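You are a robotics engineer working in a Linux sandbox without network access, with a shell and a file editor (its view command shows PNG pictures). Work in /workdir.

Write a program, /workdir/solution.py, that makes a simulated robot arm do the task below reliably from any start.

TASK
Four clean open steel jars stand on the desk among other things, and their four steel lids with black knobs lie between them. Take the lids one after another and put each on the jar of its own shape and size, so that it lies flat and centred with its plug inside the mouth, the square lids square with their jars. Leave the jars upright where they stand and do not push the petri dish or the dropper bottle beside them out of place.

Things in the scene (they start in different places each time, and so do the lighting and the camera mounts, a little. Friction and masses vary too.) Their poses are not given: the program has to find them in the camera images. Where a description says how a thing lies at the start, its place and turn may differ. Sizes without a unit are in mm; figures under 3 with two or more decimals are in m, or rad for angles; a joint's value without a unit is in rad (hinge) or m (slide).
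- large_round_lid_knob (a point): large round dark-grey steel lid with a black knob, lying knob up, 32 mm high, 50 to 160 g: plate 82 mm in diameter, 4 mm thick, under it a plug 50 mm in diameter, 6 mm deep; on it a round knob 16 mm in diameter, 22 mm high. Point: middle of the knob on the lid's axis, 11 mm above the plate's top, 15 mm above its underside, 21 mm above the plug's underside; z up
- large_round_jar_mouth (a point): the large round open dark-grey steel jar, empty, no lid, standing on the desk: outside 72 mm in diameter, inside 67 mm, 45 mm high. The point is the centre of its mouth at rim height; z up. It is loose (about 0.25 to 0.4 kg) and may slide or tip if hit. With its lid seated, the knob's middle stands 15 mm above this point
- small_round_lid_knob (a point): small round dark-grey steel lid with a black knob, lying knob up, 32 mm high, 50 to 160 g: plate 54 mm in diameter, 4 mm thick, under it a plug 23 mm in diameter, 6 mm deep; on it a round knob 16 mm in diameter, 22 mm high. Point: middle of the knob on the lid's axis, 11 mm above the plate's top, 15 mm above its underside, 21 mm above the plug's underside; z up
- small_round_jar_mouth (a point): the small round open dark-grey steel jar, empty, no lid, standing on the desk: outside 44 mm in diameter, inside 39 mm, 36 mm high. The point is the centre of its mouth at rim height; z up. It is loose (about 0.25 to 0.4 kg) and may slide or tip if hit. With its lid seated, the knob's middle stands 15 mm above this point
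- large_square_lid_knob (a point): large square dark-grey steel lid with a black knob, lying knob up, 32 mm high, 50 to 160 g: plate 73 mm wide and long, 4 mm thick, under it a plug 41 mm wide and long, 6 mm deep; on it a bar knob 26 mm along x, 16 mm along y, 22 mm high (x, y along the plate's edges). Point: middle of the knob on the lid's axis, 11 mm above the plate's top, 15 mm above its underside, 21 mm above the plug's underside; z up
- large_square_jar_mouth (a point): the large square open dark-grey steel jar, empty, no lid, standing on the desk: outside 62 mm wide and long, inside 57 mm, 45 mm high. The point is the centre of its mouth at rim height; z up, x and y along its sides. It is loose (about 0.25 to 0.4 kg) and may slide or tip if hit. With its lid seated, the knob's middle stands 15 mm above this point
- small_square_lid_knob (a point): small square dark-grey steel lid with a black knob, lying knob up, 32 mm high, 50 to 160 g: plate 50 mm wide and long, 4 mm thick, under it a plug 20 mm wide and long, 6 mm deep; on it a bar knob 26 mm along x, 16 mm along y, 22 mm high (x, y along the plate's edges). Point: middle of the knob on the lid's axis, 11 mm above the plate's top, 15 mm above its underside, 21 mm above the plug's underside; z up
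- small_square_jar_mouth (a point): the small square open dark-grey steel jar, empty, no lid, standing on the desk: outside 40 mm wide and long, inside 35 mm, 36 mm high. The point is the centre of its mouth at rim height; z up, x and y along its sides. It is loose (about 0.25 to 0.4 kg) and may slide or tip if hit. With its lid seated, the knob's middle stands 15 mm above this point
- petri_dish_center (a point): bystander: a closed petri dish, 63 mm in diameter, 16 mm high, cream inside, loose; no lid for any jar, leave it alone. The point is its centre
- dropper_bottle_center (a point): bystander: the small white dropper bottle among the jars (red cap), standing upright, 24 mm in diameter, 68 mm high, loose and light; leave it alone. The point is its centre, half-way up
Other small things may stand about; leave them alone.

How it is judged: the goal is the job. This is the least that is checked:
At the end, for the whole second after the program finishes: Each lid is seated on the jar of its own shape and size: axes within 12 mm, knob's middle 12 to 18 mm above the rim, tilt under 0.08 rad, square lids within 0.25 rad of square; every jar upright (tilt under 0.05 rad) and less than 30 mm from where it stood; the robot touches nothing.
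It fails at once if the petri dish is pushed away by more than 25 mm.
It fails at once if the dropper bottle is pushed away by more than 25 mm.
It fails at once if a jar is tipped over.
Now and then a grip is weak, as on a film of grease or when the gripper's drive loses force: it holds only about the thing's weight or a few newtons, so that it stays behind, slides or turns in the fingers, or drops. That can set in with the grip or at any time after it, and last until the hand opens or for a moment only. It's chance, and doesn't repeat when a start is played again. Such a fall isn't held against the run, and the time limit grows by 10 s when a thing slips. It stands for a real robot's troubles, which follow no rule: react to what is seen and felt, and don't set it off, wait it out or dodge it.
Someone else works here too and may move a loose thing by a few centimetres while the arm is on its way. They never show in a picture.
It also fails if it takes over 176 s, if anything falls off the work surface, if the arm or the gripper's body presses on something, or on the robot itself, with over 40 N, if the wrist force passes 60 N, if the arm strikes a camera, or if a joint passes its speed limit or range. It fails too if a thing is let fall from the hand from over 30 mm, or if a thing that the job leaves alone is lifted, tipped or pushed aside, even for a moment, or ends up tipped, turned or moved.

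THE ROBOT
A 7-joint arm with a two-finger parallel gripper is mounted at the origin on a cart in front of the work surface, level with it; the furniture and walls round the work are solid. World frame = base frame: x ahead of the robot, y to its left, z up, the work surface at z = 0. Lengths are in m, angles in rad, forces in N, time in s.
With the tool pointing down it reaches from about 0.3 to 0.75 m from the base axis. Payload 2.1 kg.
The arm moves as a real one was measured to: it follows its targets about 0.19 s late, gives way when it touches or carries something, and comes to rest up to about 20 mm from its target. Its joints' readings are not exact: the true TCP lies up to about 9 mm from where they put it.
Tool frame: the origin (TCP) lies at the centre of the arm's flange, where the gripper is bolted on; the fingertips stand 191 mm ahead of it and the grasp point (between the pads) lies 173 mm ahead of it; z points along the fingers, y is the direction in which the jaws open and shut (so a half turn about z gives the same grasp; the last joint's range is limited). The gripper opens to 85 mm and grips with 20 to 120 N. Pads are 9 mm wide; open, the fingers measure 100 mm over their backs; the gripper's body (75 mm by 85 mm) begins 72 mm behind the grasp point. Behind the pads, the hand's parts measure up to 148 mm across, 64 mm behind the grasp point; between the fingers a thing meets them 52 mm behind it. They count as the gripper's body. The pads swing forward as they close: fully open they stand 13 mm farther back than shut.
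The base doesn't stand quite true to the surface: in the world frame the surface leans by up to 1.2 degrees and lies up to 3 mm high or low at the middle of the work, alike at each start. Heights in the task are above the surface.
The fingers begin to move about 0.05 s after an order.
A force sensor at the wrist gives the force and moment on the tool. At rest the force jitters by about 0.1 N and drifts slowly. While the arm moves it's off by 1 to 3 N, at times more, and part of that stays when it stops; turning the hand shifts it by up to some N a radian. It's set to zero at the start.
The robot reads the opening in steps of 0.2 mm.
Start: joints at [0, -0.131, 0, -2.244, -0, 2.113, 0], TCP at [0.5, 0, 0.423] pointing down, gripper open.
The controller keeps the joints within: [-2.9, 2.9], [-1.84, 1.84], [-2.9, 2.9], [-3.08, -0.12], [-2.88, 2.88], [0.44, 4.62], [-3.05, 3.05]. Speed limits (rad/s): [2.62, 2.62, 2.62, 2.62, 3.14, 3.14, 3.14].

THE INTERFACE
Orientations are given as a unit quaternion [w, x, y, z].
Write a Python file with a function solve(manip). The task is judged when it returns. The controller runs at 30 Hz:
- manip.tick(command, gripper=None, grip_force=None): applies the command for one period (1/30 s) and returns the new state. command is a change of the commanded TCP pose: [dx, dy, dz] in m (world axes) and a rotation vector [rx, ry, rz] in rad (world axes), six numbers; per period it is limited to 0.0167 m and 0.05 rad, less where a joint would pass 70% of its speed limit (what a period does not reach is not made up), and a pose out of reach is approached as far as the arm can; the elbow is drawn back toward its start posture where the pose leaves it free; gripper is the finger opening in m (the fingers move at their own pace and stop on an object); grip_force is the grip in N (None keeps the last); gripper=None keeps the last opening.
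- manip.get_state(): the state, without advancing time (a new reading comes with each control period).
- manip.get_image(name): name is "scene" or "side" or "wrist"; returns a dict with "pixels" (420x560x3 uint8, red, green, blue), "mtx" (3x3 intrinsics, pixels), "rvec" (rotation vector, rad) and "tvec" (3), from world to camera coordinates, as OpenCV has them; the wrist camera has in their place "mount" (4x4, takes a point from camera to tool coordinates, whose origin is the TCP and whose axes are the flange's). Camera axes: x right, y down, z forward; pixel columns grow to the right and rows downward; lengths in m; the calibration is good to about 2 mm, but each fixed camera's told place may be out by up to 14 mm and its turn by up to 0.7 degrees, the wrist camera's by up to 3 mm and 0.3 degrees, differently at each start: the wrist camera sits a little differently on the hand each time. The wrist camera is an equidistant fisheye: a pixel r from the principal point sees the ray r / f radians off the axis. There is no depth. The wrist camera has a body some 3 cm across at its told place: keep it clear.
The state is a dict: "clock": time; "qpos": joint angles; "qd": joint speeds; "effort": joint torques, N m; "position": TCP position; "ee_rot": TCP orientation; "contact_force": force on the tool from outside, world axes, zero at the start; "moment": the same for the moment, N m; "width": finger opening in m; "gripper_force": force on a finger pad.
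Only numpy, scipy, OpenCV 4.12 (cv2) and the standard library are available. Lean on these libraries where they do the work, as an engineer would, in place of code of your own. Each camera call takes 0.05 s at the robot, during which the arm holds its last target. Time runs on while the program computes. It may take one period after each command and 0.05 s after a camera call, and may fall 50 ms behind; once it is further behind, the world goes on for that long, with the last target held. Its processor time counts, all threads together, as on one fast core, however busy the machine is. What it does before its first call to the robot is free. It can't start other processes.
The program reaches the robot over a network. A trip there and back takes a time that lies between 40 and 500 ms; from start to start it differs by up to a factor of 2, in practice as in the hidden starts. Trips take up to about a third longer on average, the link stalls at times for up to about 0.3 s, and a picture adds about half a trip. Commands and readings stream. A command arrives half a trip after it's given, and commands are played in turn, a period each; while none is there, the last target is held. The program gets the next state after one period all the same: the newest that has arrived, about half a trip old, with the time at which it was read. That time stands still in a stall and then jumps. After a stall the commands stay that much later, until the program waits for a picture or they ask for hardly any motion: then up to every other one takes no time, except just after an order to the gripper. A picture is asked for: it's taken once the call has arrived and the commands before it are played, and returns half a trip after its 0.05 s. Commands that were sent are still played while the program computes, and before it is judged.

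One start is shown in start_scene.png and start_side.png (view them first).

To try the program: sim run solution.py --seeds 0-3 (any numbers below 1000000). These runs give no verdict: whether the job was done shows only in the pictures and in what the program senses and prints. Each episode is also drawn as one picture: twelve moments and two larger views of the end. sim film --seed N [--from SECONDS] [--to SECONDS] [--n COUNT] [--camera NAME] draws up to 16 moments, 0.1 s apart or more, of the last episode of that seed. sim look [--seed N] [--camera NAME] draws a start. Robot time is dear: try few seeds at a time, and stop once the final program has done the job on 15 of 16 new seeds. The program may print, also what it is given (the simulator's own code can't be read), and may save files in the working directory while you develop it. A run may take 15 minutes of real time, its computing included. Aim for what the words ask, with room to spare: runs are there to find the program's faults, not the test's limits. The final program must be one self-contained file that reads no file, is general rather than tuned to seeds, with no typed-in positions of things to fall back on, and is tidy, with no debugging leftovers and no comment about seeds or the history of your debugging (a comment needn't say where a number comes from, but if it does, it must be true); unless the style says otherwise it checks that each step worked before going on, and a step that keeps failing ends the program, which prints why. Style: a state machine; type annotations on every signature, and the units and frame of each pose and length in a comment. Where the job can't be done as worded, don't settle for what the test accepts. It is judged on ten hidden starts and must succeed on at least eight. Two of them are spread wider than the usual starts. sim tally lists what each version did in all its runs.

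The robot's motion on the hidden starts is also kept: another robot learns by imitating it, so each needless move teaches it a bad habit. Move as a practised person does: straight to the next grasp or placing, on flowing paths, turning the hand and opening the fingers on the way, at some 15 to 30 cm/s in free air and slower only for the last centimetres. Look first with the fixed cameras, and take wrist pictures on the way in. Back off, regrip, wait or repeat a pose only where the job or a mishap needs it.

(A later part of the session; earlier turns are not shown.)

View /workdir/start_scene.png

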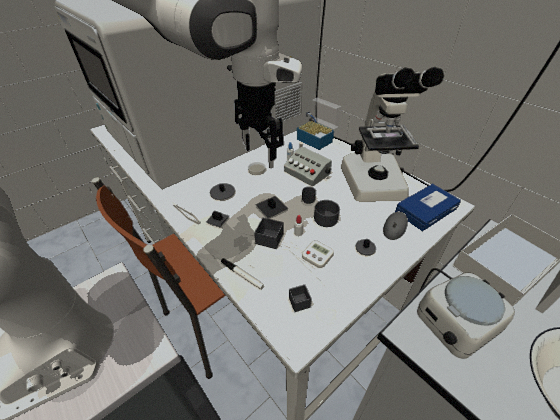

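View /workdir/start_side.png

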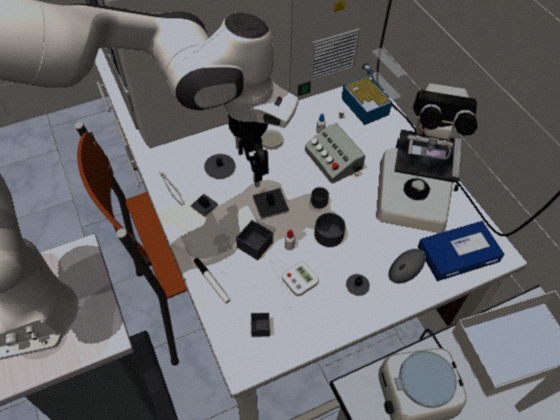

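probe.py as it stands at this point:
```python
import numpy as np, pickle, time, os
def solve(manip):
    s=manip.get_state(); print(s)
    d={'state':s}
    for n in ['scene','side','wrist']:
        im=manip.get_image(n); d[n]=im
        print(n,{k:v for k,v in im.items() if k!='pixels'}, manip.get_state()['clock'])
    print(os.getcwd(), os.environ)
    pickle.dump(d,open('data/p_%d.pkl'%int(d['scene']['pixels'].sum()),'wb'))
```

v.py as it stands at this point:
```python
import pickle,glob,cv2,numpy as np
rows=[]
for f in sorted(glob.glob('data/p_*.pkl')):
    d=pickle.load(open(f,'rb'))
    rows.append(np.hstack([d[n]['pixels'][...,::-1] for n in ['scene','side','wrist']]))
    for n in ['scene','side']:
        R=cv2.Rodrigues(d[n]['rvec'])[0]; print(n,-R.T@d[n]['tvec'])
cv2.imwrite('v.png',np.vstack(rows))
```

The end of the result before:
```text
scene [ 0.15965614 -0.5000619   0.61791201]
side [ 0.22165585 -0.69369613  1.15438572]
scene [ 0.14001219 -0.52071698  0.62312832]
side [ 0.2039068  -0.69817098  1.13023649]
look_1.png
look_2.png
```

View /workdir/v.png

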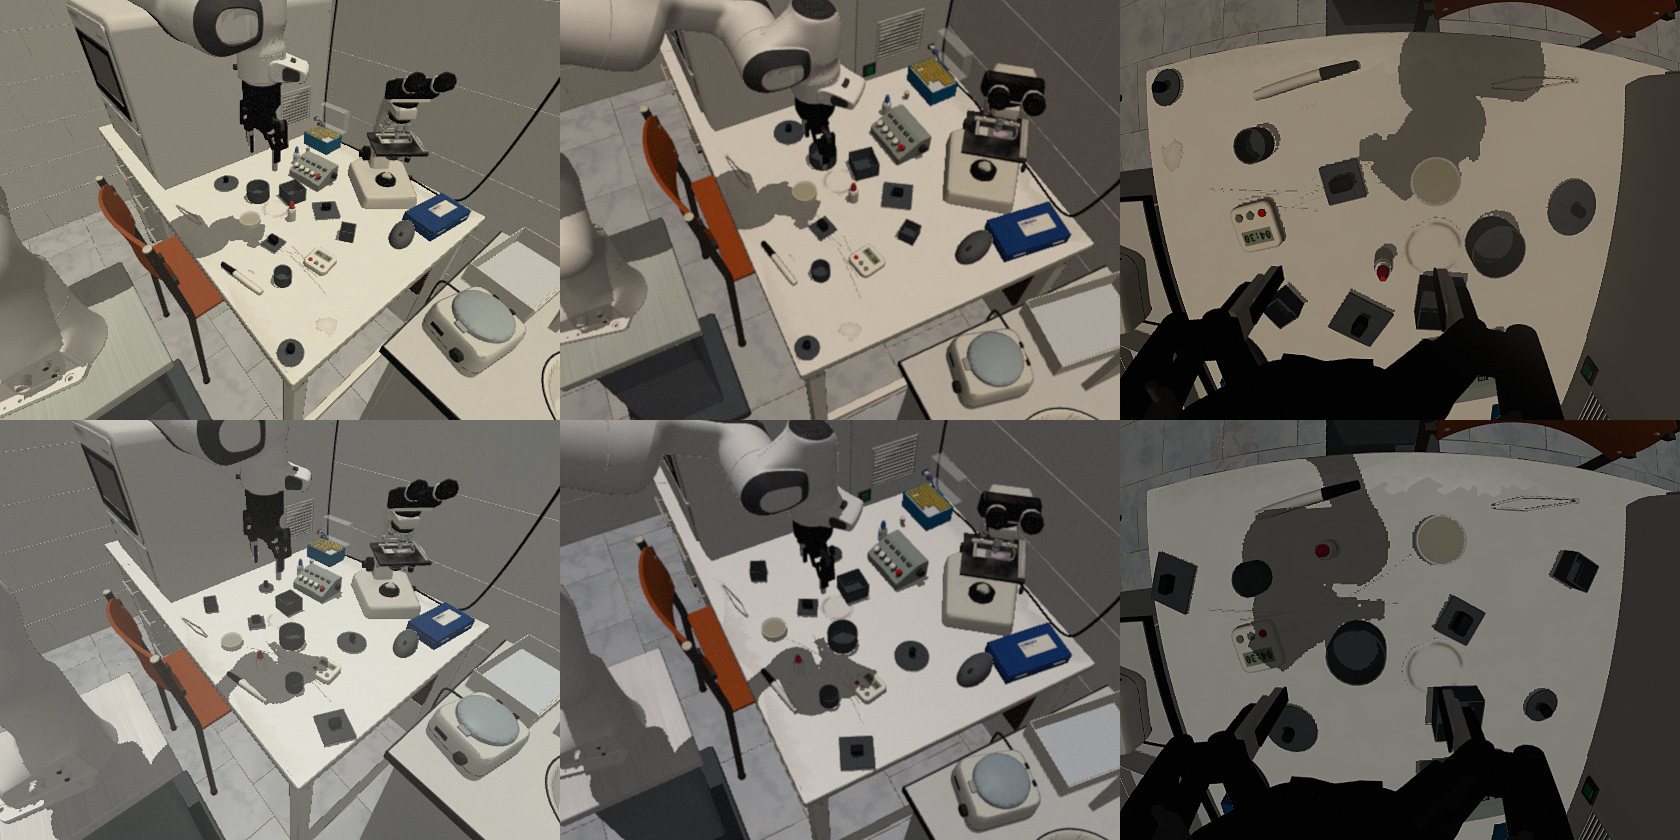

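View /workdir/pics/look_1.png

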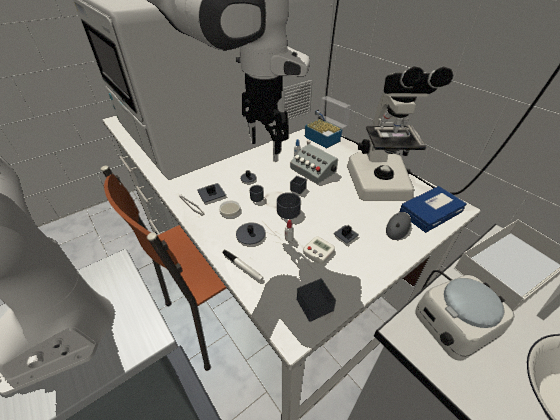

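```bash
cd /workdir; cat > probe.py <<'E'
import numpy as np, pickle, time, os
from scipy.spatial.transform import Rotation as Ro
def solve(manip):
    s=manip.get_state()
    d={'state':s,'log':[],'pics':[]}
    for n in ['scene','side','wrist']:
        d[n]=manip.get_image(n)
    cur=np.array([.5,0,.423,0])
    def go(t,T,g,hold=30):
        nonlocal cur
        a=cur.copy(); t=np.array(t); n=int(T*30)
        for i in range(1,n+hold+1):
            u=min(i/n,1); u=u**3*(10-15*u+6*u*u); p=a+(t-a)*u; dd=p-cur; cur=p
            s=manip.tick([*dd[:3],0,0,dd[3]],gripper=g); d['log'].append((cur.copy(),s))
        im=manip.get_image('wrist'); d['pics'].append((im,manip.get_state()))
    go([.45,-.22,.31,-.4],1.6,.045)
    go([.45,-.22,.28,-.4],.6,.045)
    go([.455,-.22,.28,-.4],.3,.016)
    go([.56,.12,.31,.5],2,.045)
    pickle.dump(d,open('data/q_%d.pkl'%int(d['scene']['pixels'].sum()),'wb'))
E
sim run probe.py --seeds 2-5; ls data pics
cat > v.py <<'E'
import pickle,glob,cv2,numpy as np
from scipy.spatial.transform import Rotation as Ro
np.set_printoptions(precision=1,suppress=True,linewidth=200)
rows=[]
for k,f in enumerate(sorted(glob.glob('data/q_*.pkl'))):
    d=pickle.load(open(f,'rb'))
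    rows.append(np.hstack([d['pics'][i][0]['pixels'][...,::-1] for i in [0,2,3]]))
    print(f)
    for i,(c,s) in enumerate(d['log']):
        if (k==0 and i%3==0) or i in (77,125,164,254):
            Rc=Ro.from_euler('z',c[3])*Ro.from_euler('x',np.pi)
            print(i,'%.2f'%s['clock'],c[:3]*1e3,(s['position']-c[:3])*1e3,(Ro.from_quat(s['ee_rot'],scalar_first=True)*Rc.inv()).as_rotvec()*1e3,s['contact_force'],'%.4f'%s['width'])
cv2.imwrite('v.png',np.vstack(rows))
E
python3 v.py; python3 -c "import matplotlib"
```

View /workdir/v.png

```text
seed 2: ran (13.36 s)
  peaks (forces smoothed over 0.04 s; joint_speed as a share of its limit): {'wrist_N': 1.07, 'joint_speed': 0.14}; upsets: ['large_round_lid was moved 19 mm at 9.3 s']
seed 3: ran (13.84 s)
  peaks (forces smoothed over 0.04 s; joint_speed as a share of its limit): {'wrist_N': 1.12, 'joint_speed': 0.14}; upsets: ['large_round_lid was moved 25 mm at 2.5 s']
seed 4: ran (14.51 s)
  peaks (forces smoothed over 0.04 s; joint_speed as a share of its limit): {'wrist_N': 1.07, 'joint_speed': 0.14}
seed 5: ran (13.55 s)
  peaks (forces smoothed over 0.04 s; joint_speed as a share of its limit): {'wrist_N': 1.12, 'joint_speed': 0.14}
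seed 2 drawn, picture: /workdir/pics/film_6_2.png
seed 3 drawn, picture: /workdir/pics/film_6_3.png
seed 4 drawn, picture: /workdir/pics/film_6_4.png
seed 5 drawn, picture: /workdir/pics/film_6_5.png
4 run
data:
p_92129760.pkl
p_92584628.pkl
q_85571868.pkl
q_87866439.pkl
q_91316486.pkl
q_94038359.pkl

pics:
film_6_2.png
film_6_3.png
film_6_4.png
film_6_5.png
look_1.png
look_2.png
data/q_85571868.pkl
0 1.49 [500.  -0. 423.] [ 0.   0.  -2.2] [-0.   3.8  0. ] [-0.2 -0.1 -0.2] 0.0855
3 1.60 [499.7  -1.1 422.4] [ 0.3  1.1 -1.6] [0.  3.8 2. ] [-0.1 -0.1 -0. ] 0.0855
6 1.71 [498.8  -5.4 420.2] [1.2 5.4 0.6] [0.  3.9 9.9] [ 0.   0.1 -0.1] 0.0855
9 1.81 [496.8 -14.2 415.7] [ 3.2 14.2  5.1] [ 0.1  3.9 25.8] [-0.  -0.1 -0.2] 0.0855
12 1.90 [493.7 -27.9 408.7] [ 6.3 27.9 12.2] [ 0.1  3.8 50.6] [-0.1 -0.2 -0. ] 0.0849
15 1.99 [489.5 -46.2 399.3] [10.5 46.2 21.5] [ 0.2  3.9 84. ] [-0.1  0.  -0.1] 0.0720
18 2.11 [484.5 -68.3 387.9] [15.5 68.1 32.8] [  0.3   4.  123.7] [-0.3  0.3  0.1] 0.0545
21 2.21 [478.9 -92.9 375.3] [20.6 90.9 44.5] [  1.    6.  165.1] [0.  0.6 0.1] 0.0450
24 2.31 [ 473.  -118.6  362.1] [ 25.1 111.5  55.1] [  2.9   9.8 201.8] [0.8 0.7 0. ] 0.0450
27 2.41 [ 467.3 -143.7  349.2] [ 28.8 126.7  62.9] [  5.2  10.8 227.7] [-0.1  0.4  2. ] 0.0450
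30 2.52 [ 462.1 -166.8  337.3] [ 30.6 132.5  66.3] [  7.9  10.1 234.5] [-0.8  0.6  0.6] 0.0450
33 2.61 [ 457.6 -186.5  327.2] [ 31.  133.   66.9] [ 10.3   9.3 231.1] [ 0.4  0.5 -1.1] 0.0450
36 2.70 [ 454.1 -201.8  319.4] [ 29.6 126.3  63.7] [ 12.4   8.4 213.4] [ 1.2  0.7 -1.4] 0.0450
39 2.80 [ 451.8 -212.2  314. ] [ 25.9 110.9  56. ] [ 13.6   7.5 182.2] [ 0.5 -0.7 -0.7] 0.0450
42 2.91 [ 450.5 -217.9  311.1] [20.1 88.3 44.6] [ 13.6   7.  140.8] [-0.8 -0.2 -2. ] 0.0450
45 3.01 [ 450.  -219.9  310.1] [14.2 65.8 33.1] [ 11.9   7.3 100.8] [-0.7 -0.9 -0.3] 0.0450
48 3.11 [ 450. -220.  310.] [ 8.7 44.3 21.9] [ 9.   8.7 63.2] [-2.   0.1 -1.1] 0.0450
51 3.21 [ 450. -220.  310.] [ 4.2 26.8 12.4] [ 5.6 10.5 32.5] [-0.3 -1.9 -0.4] 0.0450
54 3.32 [ 450. -220.  310.] [ 0.3 13.7  4.3] [ 2.7 12.9  8.8] [ 0.8 -2.  -0.1] 0.0450
57 3.41 [ 450. -220.  310.] [-1.8  7.2 -0.4] [ 1.1 14.6 -3.9] [-0.1 -1.1 -0.5] 0.0450
60 3.50 [ 450. -220.  310.] [-2.8  4.1 -2.9] [  0.4  15.6 -10.5] [-0.  -1.  -0.5] 0.0450
63 3.61 [ 450. -220.  310.] [-3.2  2.9 -3.5] [  0.   15.6 -12.8] [-0.  -0.5 -0.3] 0.0450
66 3.70 [ 450. -220.  310.] [-3.2  2.9 -3.5] [ -0.1  15.3 -13. ] [ 0.2 -0.5 -0.3] 0.0450
69 3.80 [ 450. -220.  310.] [-3.1  3.  -3.5] [ -0.1  15.  -12.5] [ 0.3 -0.3 -0.2] 0.0450
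72 3.89 [ 450. -220.  310.] [-3.   3.1 -3.5] [ -0.   14.9 -12.2] [ 0.2 -0.2 -0.1] 0.0450
75 4.00 [ 450. -220.  310.] [-3.   3.2 -3.5] [  0.1  14.7 -12.2] [ 0.2 -0.3 -0.1] 0.0450
77 4.08 [ 450. -220.  310.] [-3.   3.2 -3.4] [  0.2  14.6 -12.1] [-0.  -0.3 -0.1] 0.0450
78 4.72 [ 450. -220.  310.] [-3.   3.1 -3.5] [  1.1  14.4 -12.4] [ 0.1 -0.3 -0.3] 0.0450
81 4.83 [ 450.  -220.   307.7] [-3.   3.1 -1.3] [  1.1  14.4 -12.5] [ 0.  -0.4 -0. ] 0.0450
84 4.92 [ 450. -220.  301.] [-3.   3.1  5.4] [  1.1  14.3 -12.5] [-0.1 -0.4 -0.2] 0.0450
87 5.02 [ 450.  -220.   291.9] [-3.   3.1 14.5] [  1.1  14.4 -12.3] [-0.  -0.4 -0.1] 0.0450
90 5.10 [ 450. -220.  284.] [-3.   3.1 22.4] [  1.1  14.4 -12.3] [ 0.1 -0.4 -0.1] 0.0450
93 5.22 [ 450.  -220.   280.3] [-3.   3.1 26.1] [  1.1  14.  -12.4] [-0.  -0.5 -0.2] 0.0450
96 5.31 [ 450. -220.  280.] [-2.9  3.1 26.3] [  0.7  13.3 -12.3] [ 0.3 -0.5 -0. ] 0.0450
99 5.42 [ 450. -220.  280.] [-2.2  2.7 24.2] [ -1.   11.3 -12.3] [ 0.1 -0.3  0.7] 0.0450
102 5.51 [ 450. -220.  280.] [-1.4  2.3 19.1] [ -3.1  10.5 -12.2] [ 0.2 -0.7 -0.2] 0.0450
105 5.60 [ 450. -220.  280.] [-0.9  2.1 11.6] [ -4.6  12.  -11.8] [ 0.4 -0.5  0. ] 0.0450
108 5.71 [ 450. -220.  280.] [-0.5  2.   2.8] [ -5.1  16.  -11.4] [-0.2  0.3  0.5] 0.0450
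111 5.81 [ 450. -220.  280.] [-0.2  1.9 -2.1] [ -4.8  19.1 -11. ] [ 0.3 -0.6 -0.6] 0.0450
114 5.88 [ 450. -220.  280.] [-0.1  1.8 -3.4] [ -4.5  19.9 -11.1] [ 0.1 -0.1 -0.6] 0.0450
117 6.02 [ 450. -220.  280.] [-0.1  1.8 -3.5] [ -4.4  19.2 -11.2] [ 0.3 -0.4 -0.3] 0.0450
120 6.12 [ 450. -220.  280.] [-0.1  1.7 -3.5] [ -4.3  18.8 -11.2] [ 0.3 -0.5 -0.3] 0.0450
123 6.22 [ 450. -220.  280.] [-0.1  1.7 -3.5] [ -4.   18.6 -11.5] [ 0.2 -0.4 -0.1] 0.0450
125 6.29 [ 450. -220.  280.] [-0.1  1.7 -3.5] [ -3.8  18.5 -11.4] [ 0.2 -0.3 -0.1] 0.0450
126 6.88 [ 450.1 -220.   280. ] [-0.1  1.7 -3.6] [ -2.5  17.8 -11.6] [ 0.2 -0.4  0.1] 0.0450
129 6.98 [ 452. -220.  280.] [-2.   1.7 -3.6] [ -2.4  17.9 -11.6] [ 0.2 -0.2 -0. ] 0.0450
132 7.08 [ 454.6 -220.   280. ] [-4.7  1.6 -3.6] [ -2.4  17.9 -11.6] [ 0.2 -0.5 -0.1] 0.0450
135 7.18 [ 455. -220.  280.] [-5.1  1.7 -3.6] [ -2.4  17.9 -11.6] [ 0.3 -0.3 -0.1] 0.0450
138 7.29 [ 455. -220.  280.] [-5.   1.7 -3.6] [ -2.5  17.8 -11.6] [ 0.1 -0.6 -0.2] 0.0436
141 7.32 [ 455. -220.  280.] [-5.1  1.7 -3.6] [ -2.4  17.9 -11.5] [ 0.2 -0.4 -0.2] 0.0403
144 7.48 [ 455. -220.  280.] [-4.9  1.9 -3.6] [ -2.4  17.4 -11. ] [ 0.2 -0.6 -0.2] 0.0166
147 7.59 [ 455. -220.  280.] [-4.4  2.6 -3.5] [-2.5 16.4 -9.4] [ 0.2 -0.7 -0.1] 0.0160
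150 7.69 [ 455. -220.  280.] [-4.1  3.3 -3.5] [-2.5 16.  -7.9] [ 0.1 -0.6 -0.3] 0.0160
153 7.80 [ 455. -220.  280.] [-3.9  3.6 -3.5] [-2.3 15.8 -7.3] [ 0.2 -0.8 -0.2] 0.0160
156 7.88 [ 455. -220.  280.] [-3.9  3.5 -3.5] [-2.2 15.7 -7.4] [ 0.3 -0.7  0.1] 0.0160
159 8.00 [ 455. -220.  280.] [-4.   3.4 -3.5] [-2.  15.6 -7.7] [ 0.2 -0.5 -0.1] 0.0160
162 8.10 [ 455. -220.  280.] [-4.   3.4 -3.5] [-1.8 15.6 -7.8] [ 0.3 -0.6 -0.3] 0.0160
164 8.16 [ 455. -220.  280.] [-4.1  3.3 -3.5] [-1.8 15.5 -7.9] [ 0.2 -0.6 -0.3] 0.0160
165 8.78 [ 455. -220.  280.] [-4.   3.3 -3.5] [-0.8 15.1 -8. ] [ 0.2 -0.5 -0.1] 0.0160
168 8.92 [ 455.3 -219.1  280.1] [-4.3  2.4 -3.6] [ -0.8  15.1 -10.4] [ 0.2 -0.5 -0.2] 0.0160
171 9.01 [ 456.4 -215.5  280.4] [-5.4 -1.2 -3.9] [ -0.9  15.1 -20. ] [ 0.2 -0.5 -0.3] 0.0160
174 9.12 [ 458.7 -207.9  281.1] [-7.8 -8.7 -4.6] [ -1.1  15.  -39.9] [ 0.3 -0.6 -0.4] 0.0160
177 9.22 [ 462.5 -195.7  282.1] [-11.6 -21.   -5.7] [ -1.3  15.  -72.4] [ 0.1 -0.5 -0.3] 0.0207
180 9.32 [ 467.8 -178.6  283.7] [-16.8 -38.1  -7.2] [  -1.6   14.9 -117.6] [ 0.1 -0.8 -0.2] 0.0356
183 9.42 [ 474.5 -156.8  285.6] [-23.2 -59.2  -9.1] [  -1.8   14.9 -173.7] [-0.4 -0.7 -0.2] 0.0450
186 9.52 [ 482.5 -131.1  287.8] [-30.1 -82.7 -11.4] [  -1.9   14.6 -237. ] [ 0.1 -1.4  0. ] 0.0450
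189 9.62 [ 491.4 -102.1  290.4] [ -36.7 -106.6  -14. ] [  -1.4   14.4 -301.3] [-0.4 -1.4  0.1] 0.0450
192 9.72 [501.  -71.2 293.1] [ -42.6 -129.3  -16.8] [  -0.3   13.9 -361.3] [-0.  -1.6 -0.3] 0.0450
195 9.82 [510.8 -39.4 295.9] [ -46.8 -147.8  -19.6] [   1.1   13.7 -408. ] [-0.2 -1.9 -0. ] 0.0450
198 9.92 [520.5  -8.  298.7] [ -50.1 -162.6  -22.3] [   2.4   13.3 -446.6] [ 0.4 -1.4  0.3] 0.0450
201 10.02 [529.6  21.7 301.3] [ -51.2 -168.2  -24.5] [   4.1   12.2 -464.6] [-0.6 -0.5 -1.8] 0.0450
204 10.09 [538.   48.6 303.7] [ -53.  -173.9  -25.8] [   5.5   10.1 -483.8] [ 0.4 -0.4 -1. ] 0.0450
207 10.22 [545.1  71.8 305.7] [ -48.8 -158.   -24.5] [   9.1    2.1 -449.4] [ 0.1 -0.9 -0.5] 0.0450
210 10.32 [550.9  90.5 307.4] [ -46.4 -143.9  -21.9] [  11.6   -6.6 -417.1] [-0.5 -2.8 -0.1] 0.0450
213 10.43 [555.2 104.4 308.6] [ -43.1 -122.7  -17.2] [  11.9  -12.6 -364.4] [-2.1 -1.2 -1.4] 0.0450
216 10.52 [558.  113.5 309.4] [ -39.8 -103.6  -12.8] [  11.4  -15.9 -314.9] [-1.4  0.7  0.1] 0.0450
219 10.62 [559.5 118.3 309.8] [-34.6 -80.1  -8.7] [  10.8  -18.3 -252.8] [-0.6 -1.2 -1.4] 0.0450
222 10.72 [560.  119.9 310. ] [-28.5 -57.1  -6. ] [  10.6  -19.  -190.9] [ 0.5  0.8 -1.1] 0.0450
225 10.82 [560. 120. 310.] [-22.3 -36.9  -4.6] [  10.9  -18.4 -135.8] [-0.8  1.8  0.5] 0.0450
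228 10.89 [560. 120. 310.] [-18.1 -24.7  -4.1] [  11.3  -17.7 -102. ] [-0.6  0.7 -1.2] 0.0450
231 11.02 [560. 120. 310.] [-12.5 -10.3  -4.1] [ 12.2 -15.9 -61.2] [-0.3  0.5  0.1] 0.0450
234 11.12 [560. 120. 310.] [-9.1 -3.2 -4.3] [ 13.6 -14.5 -40.2] [-0.2  1.2 -0.9] 0.0450
237 11.19 [560. 120. 310.] [-7.8 -0.8 -4.4] [ 14.5 -13.8 -32.9] [-0.3  1.1 -0.2] 0.0450
240 11.32 [560. 120. 310.] [-6.5  0.8 -4.7] [ 14.6 -12.9 -26. ] [-1.1  0.2 -0.5] 0.0450
243 11.42 [560. 120. 310.] [-6.   0.2 -4.8] [ 13.3 -13.  -24.3] [-0.5  0.1 -0.2] 0.0450
246 11.52 [560. 120. 310.] [-5.7 -0.5 -4.8] [ 11.7 -13.3 -23.4] [-0.6  0.3 -0.5] 0.0450
249 11.62 [560. 120. 310.] [-5.6 -0.8 -4.9] [ 10.2 -13.5 -22.6] [-0.7  0.1 -0.1] 0.0450
252 11.70 [560. 120. 310.] [-5.6 -0.8 -5. ] [  8.9 -13.7 -22. ] [-0.7  0.2 -0.1] 0.0450
254 11.78 [560. 120. 310.] [-5.5 -0.7 -5. ] [  7.8 -14.  -21.4] [-1.   0.1 -0.4] 0.0450
data/q_87866439.pkl
77 3.94 [ 450. -220.  310.] [-3.   3.2 -3.5] [  0.3  14.8 -12.1] [-0.  -0.4  0.3] 0.0450
125 6.05 [ 450. -220.  280.] [-0.   1.7 -3.5] [ -3.7  18.4 -11.4] [-0.7 -0.6  0.4] 0.0450
164 7.85 [ 455. -220.  280.] [-4.   3.3 -3.4] [-1.6 15.3 -7.9] [-0.6 -0.6 -0.1] 0.0160
254 11.37 [560. 120. 310.] [-5.6 -0.7 -5.1] [  7.4 -13.9 -21.3] [0.2 0.5 0.1] 0.0450
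data/q_91316486.pkl
77 4.31 [ 450. -220.  310.] [-3.   3.2 -3.5] [  0.1  14.7 -12.2] [-0.5  1.3  0.2] 0.0450
125 6.71 [ 450. -220.  280.] [-0.1  1.7 -3.5] [ -4.   18.5 -11.4] [-0.6  1.   0.5] 0.0450
164 8.68 [ 455. -220.  280.] [-4.   3.3 -3.5] [-1.8 15.4 -8. ] [-0.5  1.3  0.2] 0.0160
254 12.35 [560. 120. 310.] [-5.6 -0.8 -5. ] [  8.4 -13.8 -21.8] [ 1.4 -0.8  0.1] 0.0450
data/q_94038359.pkl
77 3.99 [ 450. -220.  310.] [-3.   3.2 -3.5] [  0.3  14.7 -12.1] [1.1 0.1 0. ] 0.0450
125 6.17 [ 450. -220.  280.] [-0.   1.6 -3.4] [ -3.8  18.4 -11.5] [ 1.3 -0.1  0.1] 0.0450
164 8.02 [ 455. -220.  280.] [-4.   3.3 -3.4] [-1.6 15.4 -7.9] [ 1.2  0.2 -0. ] 0.0160
254 11.56 [560. 120. 310.] [-5.5 -0.7 -5.1] [  7.3 -14.  -21.3] [-1.1 -0.7 -0.1] 0.0450
Traceback (most recent call last):
  File "<string>", line 1, in <module>
    import matplotlib
ModuleNotFoundError: No module named 'matplotlib'
```

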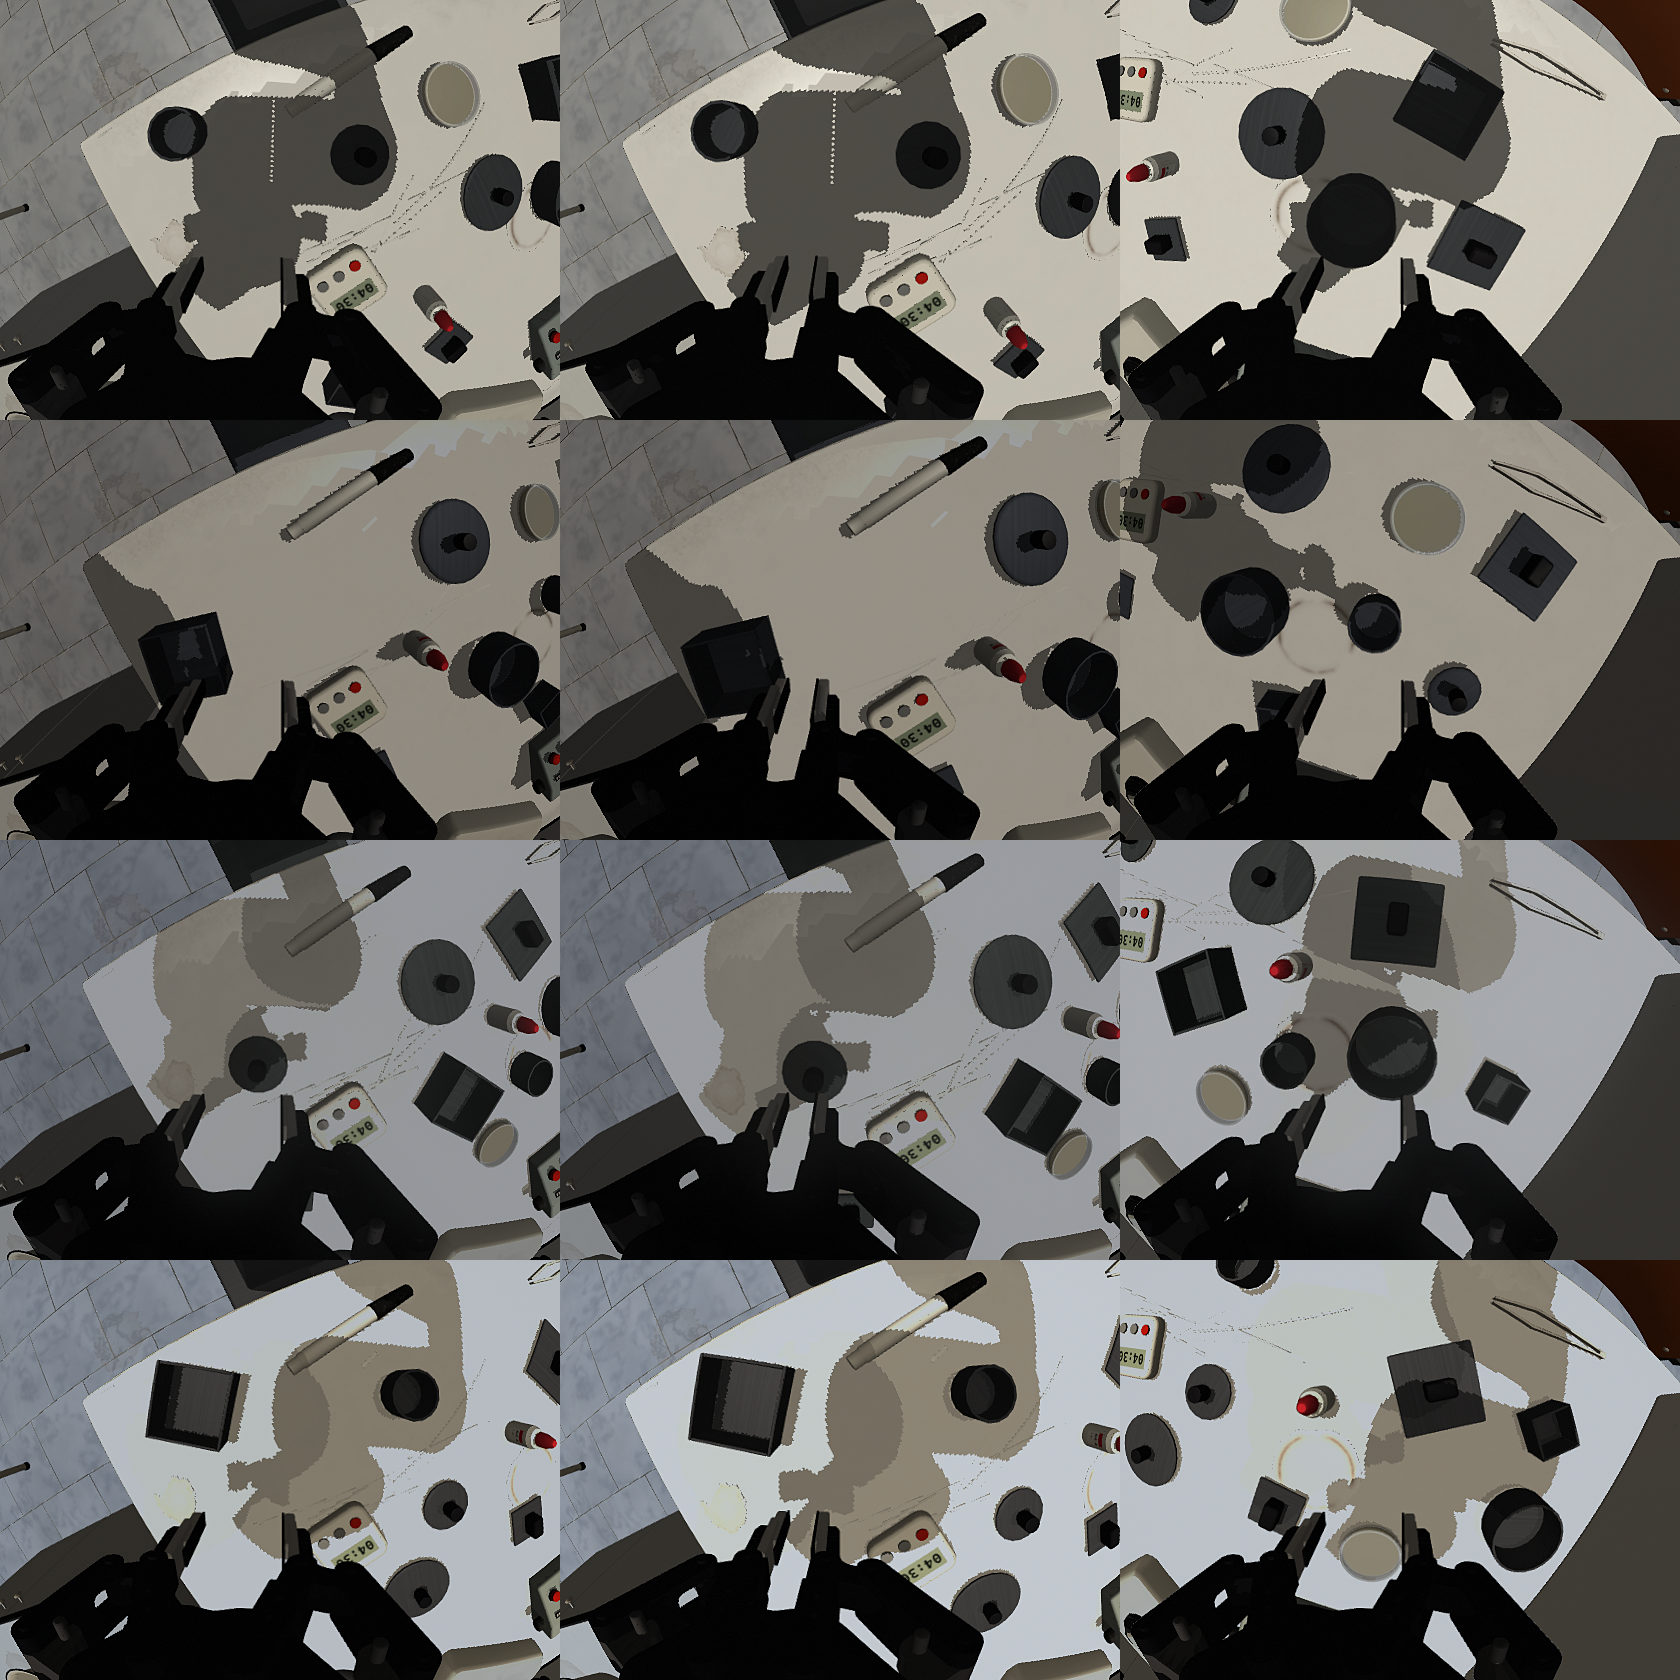

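```bash
cd /workdir; cat > kin.py <<'E'
import numpy as np
from scipy.spatial.transform import Rotation as Ro
DH=[(0,.333,0),(0,0,-np.pi/2),(0,.316,np.pi/2),(.0825,0,np.pi/2),(-.0825,.384,-np.pi/2),(0,0,np.pi/2),(.088,.107,np.pi/2)]
Q0=np.array([0, -0.131, 0, -2.244, -0, 2.113, 0])
def fk(q):
    T=np.eye(4);Z=[];P=[]
    for (a,d,al),t in zip(DH,q):
        c,s,ca,sa=np.cos(t),np.sin(t),np.cos(al),np.sin(al)
        T=T@np.array([[c,-s,0,a],[s*ca,c*ca,-sa,-d*sa],[s*sa,c*sa,ca,d*ca],[0,0,0,1]])
        Z.append(T[:3,2]);P.append(T[:3,3])
    Z=np.array(Z);P=np.array(P)
    return T,np.vstack([np.cross(Z,T[:3,3]-P).T,Z.T])
def ik(q,p,R,k=.1):
    for it in range(3):
        T,J=fk(q); e=np.r_[p-T[:3,3],Ro.from_matrix(R@T[:3,:3].T).as_rotvec()]
        Ji=np.linalg.pinv(J); q=q+Ji@e+(k if it==0 else 0)*(np.eye(7)-Ji@J)@(Q0-q)
    return q
E
cat > v.py <<'E'
import pickle,glob
from kin import *
np.set_printoptions(precision=1,suppress=True,linewidth=200)
d=pickle.load(open(sorted(glob.glob('data/q_*.pkl'))[0],'rb'))
s=d['log'][100][1];T,_=fk(s['qpos']);print(1e3*(T[:3,3]-s['position']),1e3*(Ro.from_matrix(T[:3,:3]).inv()*Ro.from_quat(s['ee_rot'],scalar_first=True)).as_rotvec(), fk(Q0)[0]*1e3)
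for k in (0.02,.1,.5):
  q=Q0.copy();print(k)
  for i,(c,s) in enumerate(d['log']):
    q=ik(q,c[:3],(Ro.from_euler('z',c[3])*Ro.from_euler('x',np.pi)).as_matrix(),k)
    if i in (0,77,125,164,254) or (k==.1 and i%4==0): print(i,(q-Q0)*1e3,(s['qpos']-q)*1e3, s['qd']*1e3)
E
python3 v.py
```

View /workdir/pics/film_6_2.png

```text
[0. 0. 0.] [ 0. -0.  0.] [[ 1000.     -0.     -0.    500. ]
 [   -0.  -1000.     -0.     -0. ]
 [   -0.      0.  -1000.    422.6]
 [    0.      0.      0.   1000. ]]
0.02
0 [-0.  -0.5 -0.   0.6 -0.  -1.  -0. ] [ 0.1  3.1  0.  -1.5 -0.   0.8  0. ] [-0.7 -0.4  0.6 -0.1  0.5  0.9  1. ]
77 [-227.5  167.6 -227.1 -124.8   12.2  291.4  -63.6] [-46.6  -3.   49.9 -10.5 -12.5  -5.4  24.6] [-54.3   0.3  53.4  -0.3  -0.1   0.8  -0.3]
125 [-232.5  228.8 -220.7 -141.8   34.9  368.   -79.7] [-108.8    4.9  111.     1.8  -35.1   -9.9   40.8] [-30.9   0.1  30.3   0.2   0.1   0.6   0.1]
164 [-232.5  240.2 -216.4 -126.4   37.9  363.7  -77.5] [-136.3   -6.5  137.8  -13.7  -38.2   -3.4   38.5] [-18.   -0.   18.5  -0.2  -0.4   0.9   1. ]
254 [  92.1  355.4  122.   132.5  -37.5  221.  -263. ] [-61.5  -6.2  62.7 -31.  -13.2  37.8  31.2] [ 68.   -0.2 -66.6   1.4   0.3   0.4  -4.4]
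0.1
0 [-0.  -0.5 -0.   0.6 -0.  -1.  -0. ] [ 0.1  3.1  0.  -1.5 -0.   0.8  0. ] [-0.7 -0.4  0.6 -0.1  0.5  0.9  1. ]
4 [-2.1 -0.8 -2.1 -2.6 -0.3  1.9 -0.1] [ 2.1  3.4  2.   1.8  0.3 -2.2  0.1] [ 0.5  0.1 -0.4 -0.1  0.6 -0.9  0.3]
8 [-10.6  -1.6 -10.7 -15.5  -1.7  13.9  -0.8] [ 10.6   4.2  10.7  14.7   1.7 -14.2   0.8] [ 0.1  0.1  0.2 -0.5 -0.4  0.4  0.5]
12 [-27.7  -1.5 -28.  -39.3  -4.4  37.8  -2.4] [ 27.7   4.1  27.9  38.5   4.5 -38.2   2.4] [ 0.3 -0.5  0.3 -0.3  0.2  0.6  0.9]
16 [-53.4   3.1 -54.1 -69.7  -8.4  73.   -5.5] [ 53.4  -0.5  54.1  68.7   8.5 -73.4   5.5] [-0.7  0.1 -0.4 -0.6  0.4 -0.2 -0.4]
20 [-85.7  16.4 -87.  -99.4 -12.6 116.2 -10.9] [  85.7  -13.8   85.2   97.6   12.5 -116.5   11. ] [ -0.1   0.  -37.5 -22.2   0.6   0.4   0.5]
24 [-121.2   40.4 -123.5 -121.8  -14.6  162.8  -19.1] [ 121.   -37.8  109.7  112.5   14.6 -161.    19.1] [ -13.8    0.5 -131.2  -94.5   -0.6   70.6   -0. ]
28 [-155.5   73.  -159.1 -133.4  -12.5  207.   -30. ] [ 144.   -69.8  124.7  103.7   12.5 -185.4   30. ] [-141.1   14.3 -168.6 -188.     0.6  202.4    0.7]
32 [-185.2  108.4 -189.2 -135.1   -6.   243.9  -42.1] [ 152.  -101.4  132.8   80.6    6.  -193.7   42.1] [-221.6   53.2 -213.9 -228.8    0.4  284.3    0.4]
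36 [-207.5  138.9 -210.6 -131.4    2.4  270.1  -53. ] [ 140.1 -120.9  123.7   46.4   -2.4 -178.    52.8] [-279.4  116.  -246.5 -221.7   -1.9  342.1  -15.3]
40 [-221.4  158.8 -222.5 -127.1    9.1  285.2  -60.3] [ 114.2 -120.7  102.6   15.6   -9.3 -146.    53.8] [-306.1  184.6 -249.6 -167.7    0.2  355.3  -75. ]
44 [-227.2  166.8 -226.5 -125.    11.9  290.9  -63.3] [  86.5 -106.    80.9   -1.1  -12.2 -114.2   47.9] [-303.9  230.8 -225.9 -103.5   -0.3  332.5  -88.3]
48 [-228.3  167.6 -226.3 -124.8   12.2  291.4  -63.5] [ 39.8 -65.8  49.1 -10.5 -12.5 -65.5  34.8] [-261.   251.5 -151.2   -9.4    0.9  251.7  -70.3]
52 [-228.8  167.6 -225.9 -124.8   12.2  291.4  -63.5] [ 14.  -40.4  35.9 -10.6 -12.5 -40.8  28.7] [-214.4  212.1  -87.6    0.4   -0.2  202.4  -45.5]
56 [-229.   167.6 -225.6 -124.8   12.2  291.4  -63.5] [-13.6 -14.2  29.1 -10.5 -12.4 -16.5  24.7] [-134.6  116.2    1.     0.6   -0.5  104.7   -6.7]
60 [-229.2  167.6 -225.4 -124.8   12.2  291.4  -63.5] [-24.   -4.6  28.9 -10.6 -12.4  -8.   24.6] [-41.8  38.6  -0.4   0.2   1.3  35.7   0.3]
64 [-229.3  167.6 -225.3 -124.8   12.1  291.4  -63.5] [-26.3  -2.9  28.9 -10.6 -12.4  -5.9  24.5] [-7.3  1.5  4.  -1.  -0.3  9.3  0.3]
68 [-229.4  167.6 -225.3 -124.8   12.1  291.4  -63.5] [-29.5  -2.9  32.4 -10.6 -12.4  -5.6  24.5] [-40.9   0.6  44.7  -0.3  -0.2   2.    1.1]
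72 [-229.5  167.6 -225.2 -124.8   12.1  291.4  -63.5] [-35.   -3.   38.1 -10.6 -12.4  -5.4  24.5] [-50.9   0.4  53.4   0.1   0.6   1.3   0.1]
76 [-229.5  167.6 -225.2 -124.8   12.1  291.4  -63.5] [-42.4  -2.9  45.7 -10.5 -12.4  -5.4  24.5] [-53.2  -0.   53.5   0.    0.4  -0.8  -0.3]
77 [-229.5  167.6 -225.2 -124.8   12.1  291.4  -63.5] [-44.7  -3.   48.  -10.5 -12.4  -5.4  24.5] [-54.3   0.3  53.4  -0.3  -0.1   0.8  -0.3]
80 [-229.5  169.6 -225.1 -125.5   12.9  294.2  -64. ] [-72.2  -5.   75.1  -9.8 -13.1  -8.   25.1] [-4.3 -0.8  3.4  0.5  0.2  0.6  0.1]
84 [-229.9  185.2 -224.5 -130.7   18.4  314.4  -68. ] [-72.  -20.6  74.8  -4.7 -18.6 -28.3  29.1] [-1.1  0.5  1.5 -0.4  0.3  0.1 -0.5]
88 [-231.1  209.9 -222.8 -137.5   27.6  345.3  -74.5] [-70.9 -45.3  73.2   2.2 -27.8 -59.1  35.6] [ 0.1  0.2 -0.7 -0.7 -0.1 -0.4  0.5]
92 [-232.5  226.5 -220.8 -141.4   33.9  365.3  -79.1] [-70.4 -61.9  72.2   6.  -34.2 -79.1  40.1] [-20.9   0.1  21.4  -0.4   0.1   3.3  -0.9]
96 [-233.4  228.8 -219.8 -141.8   34.7  368.   -79.6] [-72.7 -63.7  74.4   6.4 -35.  -80.2  40.6] [-32.3  18.2  31.3   1.2  -1.1  37.7   0. ]
100 [-234.   228.8 -219.2 -141.8   34.6  368.   -79.5] [-77.4 -54.2  79.2   6.4 -34.9 -67.4  40.6] [-41.  124.3  40.1  -6.    0.8 148.4   0.5]
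104 [-234.4  228.8 -218.8 -141.8   34.5  368.   -79.5] [-81.8 -35.4  83.7   4.3 -34.8 -45.9  40.5] [-41.  187.8  42.2 -26.4   0.3 201.5   1. ]
108 [-234.6  228.8 -218.6 -141.8   34.5  368.   -79.5] [-87.1  -9.7  89.4   1.8 -34.8 -21.9  40.5] [-37.3 153.4  40.7  -1.   -0.2 117.6  -0.1]
112 [-234.8  228.8 -218.4 -141.8   34.5  368.   -79.4] [-91.6   3.1  94.1   1.7 -34.7 -12.5  40.5] [-35.6  49.9  36.    0.4  -0.2  37.7   0.4]
116 [-234.9  228.8 -218.3 -141.8   34.5  368.   -79.4] [-96.8   4.9  99.2   1.7 -34.7 -10.5  40.5] [-33.2  -1.6  32.1   0.4   0.    2.1  -0.4]
120 [-235.   228.8 -218.3 -141.8   34.5  368.   -79.4] [-101.1    5.   103.4    1.8  -34.8  -10.    40.4] [-32.9  -0.4  31.3   0.    0.    0.   -0.4]
124 [-235.   228.8 -218.2 -141.8   34.4  368.   -79.4] [-105.3    5.   107.4    1.8  -34.7   -9.9   40.4] [-29.6  -0.4  30.1  -0.1  -0.2   0.6   0.3]
125 [-235.   228.8 -218.2 -141.8   34.4  368.   -79.4] [-106.3    4.9  108.4    1.8  -34.7   -9.9   40.5] [-30.9   0.1  30.3   0.2   0.1   0.6   0.1]
128 [-234.6  231.2 -217.7 -138.6   35.2  367.1  -79. ] [-121.5    2.5  122.6   -1.4  -35.4   -8.9   40. ] [-2.7 -0.5  2.6  0.2  1.1 -1.1 -0.7]
132 [-233.5  239.3 -215.7 -127.6   37.5  364.   -77.6] [-122.8   -5.6  120.8  -12.5  -37.8   -5.8   38.6] [-0.9  0.2  1.8  0.3  0.4  0.5 -0. ]
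136 [-233.7  240.2 -215.3 -126.4   37.7  363.7  -77.4] [-122.8   -6.5  120.5  -13.7  -38.    -5.4   38.5] [ 0.2 -0.3 -0.5  0.3  0.5  0.   0.9]
140 [-233.8  240.2 -215.1 -126.4   37.7  363.7  -77.4] [-122.6   -6.5  120.4  -13.7  -38.    -5.4   38.4] [-1.6 -0.1  2.  -0.4 -0.1  0.3  0.4]
144 [-234.   240.2 -215.  -126.4   37.7  363.7  -77.4] [-124.2   -6.5  122.5  -13.7  -38.    -5.    38.4] [-13.5  -0.1  25.1   0.3  -0.5   6.6   0.2]
148 [-234.   240.2 -214.9 -126.4   37.7  363.7  -77.3] [-125.8   -6.5  126.4  -13.7  -37.9   -3.9   38.4] [-9.9 -0.7 25.1  0.1 -0.1  4.6 -0.4]
152 [-234.1  240.2 -214.9 -126.4   37.7  363.7  -77.3] [-127.1   -6.4  129.1  -13.7  -37.9   -3.6   38.4] [-15.    0.6  18.7  -0.4   0.4   0.2  -0. ]
156 [-234.1  240.2 -214.8 -126.4   37.7  363.7  -77.3] [-129.2   -6.4  131.2  -13.7  -37.9   -3.5   38.4] [-20.2  -0.3  18.    0.9  -0.5  -0.2  -0.4]
160 [-234.1  240.2 -214.8 -126.4   37.6  363.7  -77.3] [-132.1   -6.5  133.8  -13.7  -37.9   -3.5   38.4] [-19.5   0.1  18.6   0.4  -0.6   1.1   0.1]
164 [-234.1  240.2 -214.8 -126.4   37.6  363.7  -77.3] [-134.7   -6.4  136.2  -13.7  -37.9   -3.4   38.3] [-18.   -0.   18.5  -0.2  -0.4   0.9   1. ]
168 [-233.2  239.6 -213.9 -126.8   37.3  363.6  -77.6] [-145.6   -5.9  145.2  -13.2  -37.5   -3.4   38.6] [-1.  -0.2  1.4  0.2 -0.2 -0.2  0.2]
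172 [-227.3  236.3 -208.3 -129.5   35.2  363.2  -79.5] [-151.6   -2.6  139.8  -10.6  -35.5   -2.9   40.6] [ 0.2 -0.3  0.2 -0.3 -0.2  0.1  0.3]
176 [-213.5  229.2 -195.1 -134.9   30.7  362.   -84. ] [-165.4    4.5  126.6   -5.3  -31.    -1.7   45.1] [ 0.1  0.2 -0.1  0.1 -0.6 -0.2 -0. ]
180 [-190.6  219.7 -173.1 -140.8   24.6  359.   -92. ] [-188.8   14.   105.1    0.8  -24.8    1.3   53. ] [-7.   0.2 10.3 -0.4 -0.2 -0.6  0.5]
184 [-159.   211.  -142.4 -143.2   18.2  353.3 -104. ] [-220.9   22.6   77.5    3.   -18.4    7.    65.1] [ 0.9  0.2 41.8  0.7  1.   0.5  0.2]
188 [-120.6  207.5 -104.5 -136.9   12.6  343.9 -120.4] [-259.3   26.2   49.9   -3.2  -12.8   16.4   81. ] [  0.    0.  120.6   0.2  -0.3   0.6 -17.2]
192 [ -78.7  212.6  -62.3 -117.9    7.9  330.4 -140.7] [-300.9   21.1   29.7  -22.2   -8.1   30.    96.3] [ 17.    0.3 191.7   0.3   0.6  -1.  -58.6]
196 [ -36.8  227.8  -19.1  -85.2    2.8  313.  -164.1] [-330.2    5.8   14.4  -54.9   -3.    47.3  107.5] [154.8   0.3 215.9   0.    0.3   0.7 -95. ]
200 [   1.5  251.7   21.4  -41.2   -3.8  292.8 -188.6] [-341.9  -18.5    3.5  -98.8    3.6   67.5  119.7] [259.3 -11.3 266.8   1.3   0.4  -1.1 -96.9]
204 [  33.9  280.3   56.7    8.3  -12.3  271.7 -212.3] [-342.1  -48.6   -1.4 -147.1   12.    88.5  131.9] [ 321.3  -12.1  295.3   30.9    0.7    0.1 -106.2]
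208 [  59.1  308.8   84.6   55.9  -21.3  252.1 -232.8] [-311.6  -77.5   17.7 -183.9   20.9  108.2  132.5] [ 366.7   -0.5  299.7   97.9  -11.9    0.1 -136.3]
212 [  76.6  332.2  104.5   94.6  -29.3  236.4 -248.3] [-276.2 -100.8   37.8 -203.3   23.2  115.3  128. ] [ 370.1    8.2  270.3  177.5  -61.7 -122.7 -138.6]
216 [  86.8  347.5  116.4  119.6  -34.7  226.2 -258. ] [-240.7 -110.8   56.2 -200.5   19.5  107.4  119.5] [ 352.1   86.3  220.7  269.2  -82.3 -156.7 -145.4]
220 [  90.8  354.3  121.8  130.7  -37.3  221.7 -262.2] [-199.7  -99.7   75.7 -171.1   10.5   91.3  103.6] [ 314.7  177.5  155.8  327.9  -88.3 -149.2 -147.8]
224 [  91.1  355.5  123.   132.5  -37.8  221.  -262.8] [-163.   -75.9   89.4 -131.3    0.7   74.5   85.6] [ 267.3  212.9   90.   329.3  -74.7 -130.  -141.5]
228 [  90.8  355.5  123.4  132.5  -37.9  221.  -262.7] [-134.   -51.7   95.8  -95.1   -6.7   60.7   69.7] [ 218.8  198.1   31.5  285.   -53.  -104.8 -124.7]
232 [  90.6  355.5  123.6  132.5  -38.   221.  -262.7] [-104.8  -24.2   96.7  -56.4  -12.1   46.8   51.7] [116.2 126.7   0.7 174.2 -14.2 -60.9 -85.8]
236 [  90.4  355.5  123.7  132.5  -38.   221.  -262.6] [-95.3 -12.8  96.5 -41.  -12.6  41.4  43.5] [ 49.8  68.2  -0.6  91.6  -1.  -32.5 -51.7]
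240 [  90.3  355.5  123.8  132.5  -38.1  221.  -262.6] [-89.1  -7.   93.4 -33.4 -12.6  38.7  37.9] [ 48.9  18.2 -52.7  25.7   1.2 -10.2 -32. ]
244 [  90.3  355.5  123.9  132.5  -38.1  221.  -262.6] [-81.9  -6.3  84.5 -31.9 -12.6  37.9  34.3] [ 59.4  -0.1 -73.6   4.1   0.3  -3.3 -22.4]
248 [  90.2  355.5  123.9  132.5  -38.1  221.  -262.6] [-73.3  -6.3  74.6 -31.4 -12.6  37.8  32.1] [ 66.7   0.1 -72.4   1.2   0.2   0.7 -11.5]
252 [  90.2  355.5  123.9  132.5  -38.1  221.  -262.6] [-65.4  -6.3  66.4 -31.2 -12.6  37.8  31.2] [ 68.8   0.6 -69.3   1.3  -0.9   0.5  -4.8]
254 [  90.2  355.5  124.   132.5  -38.1  221.  -262.6] [-59.6  -6.3  60.7 -31.  -12.6  37.9  30.8] [ 68.   -0.2 -66.6   1.4   0.3   0.4  -4.4]
0.5
0 [-0.  -0.5 -0.   0.6 -0.  -1.  -0. ] [ 0.1  3.1  0.  -1.5 -0.   0.8  0. ] [-0.7 -0.4  0.6 -0.1  0.5  0.9  1. ]
77 [-229.5  167.6 -225.1 -124.8   12.1  291.4  -63.5] [-44.6  -3.   47.9 -10.5 -12.4  -5.4  24.5] [-54.3   0.3  53.4  -0.3  -0.1   0.8  -0.3]
125 [-235.1  228.8 -218.2 -141.8   34.4  368.   -79.4] [-106.2    4.9  108.4    1.8  -34.7   -9.9   40.5] [-30.9   0.1  30.3   0.2   0.1   0.6   0.1]
164 [-234.2  240.2 -214.8 -126.4   37.6  363.7  -77.3] [-134.7   -6.4  136.2  -13.7  -37.9   -3.4   38.3] [-18.   -0.   18.5  -0.2  -0.4   0.9   1. ]
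254 [  90.2  355.5  124.   132.5  -38.1  220.9 -262.6] [-59.5  -6.3  60.7 -31.  -12.5  37.9  30.8] [ 68.   -0.2 -66.6   1.4   0.3   0.4  -4.4]
```

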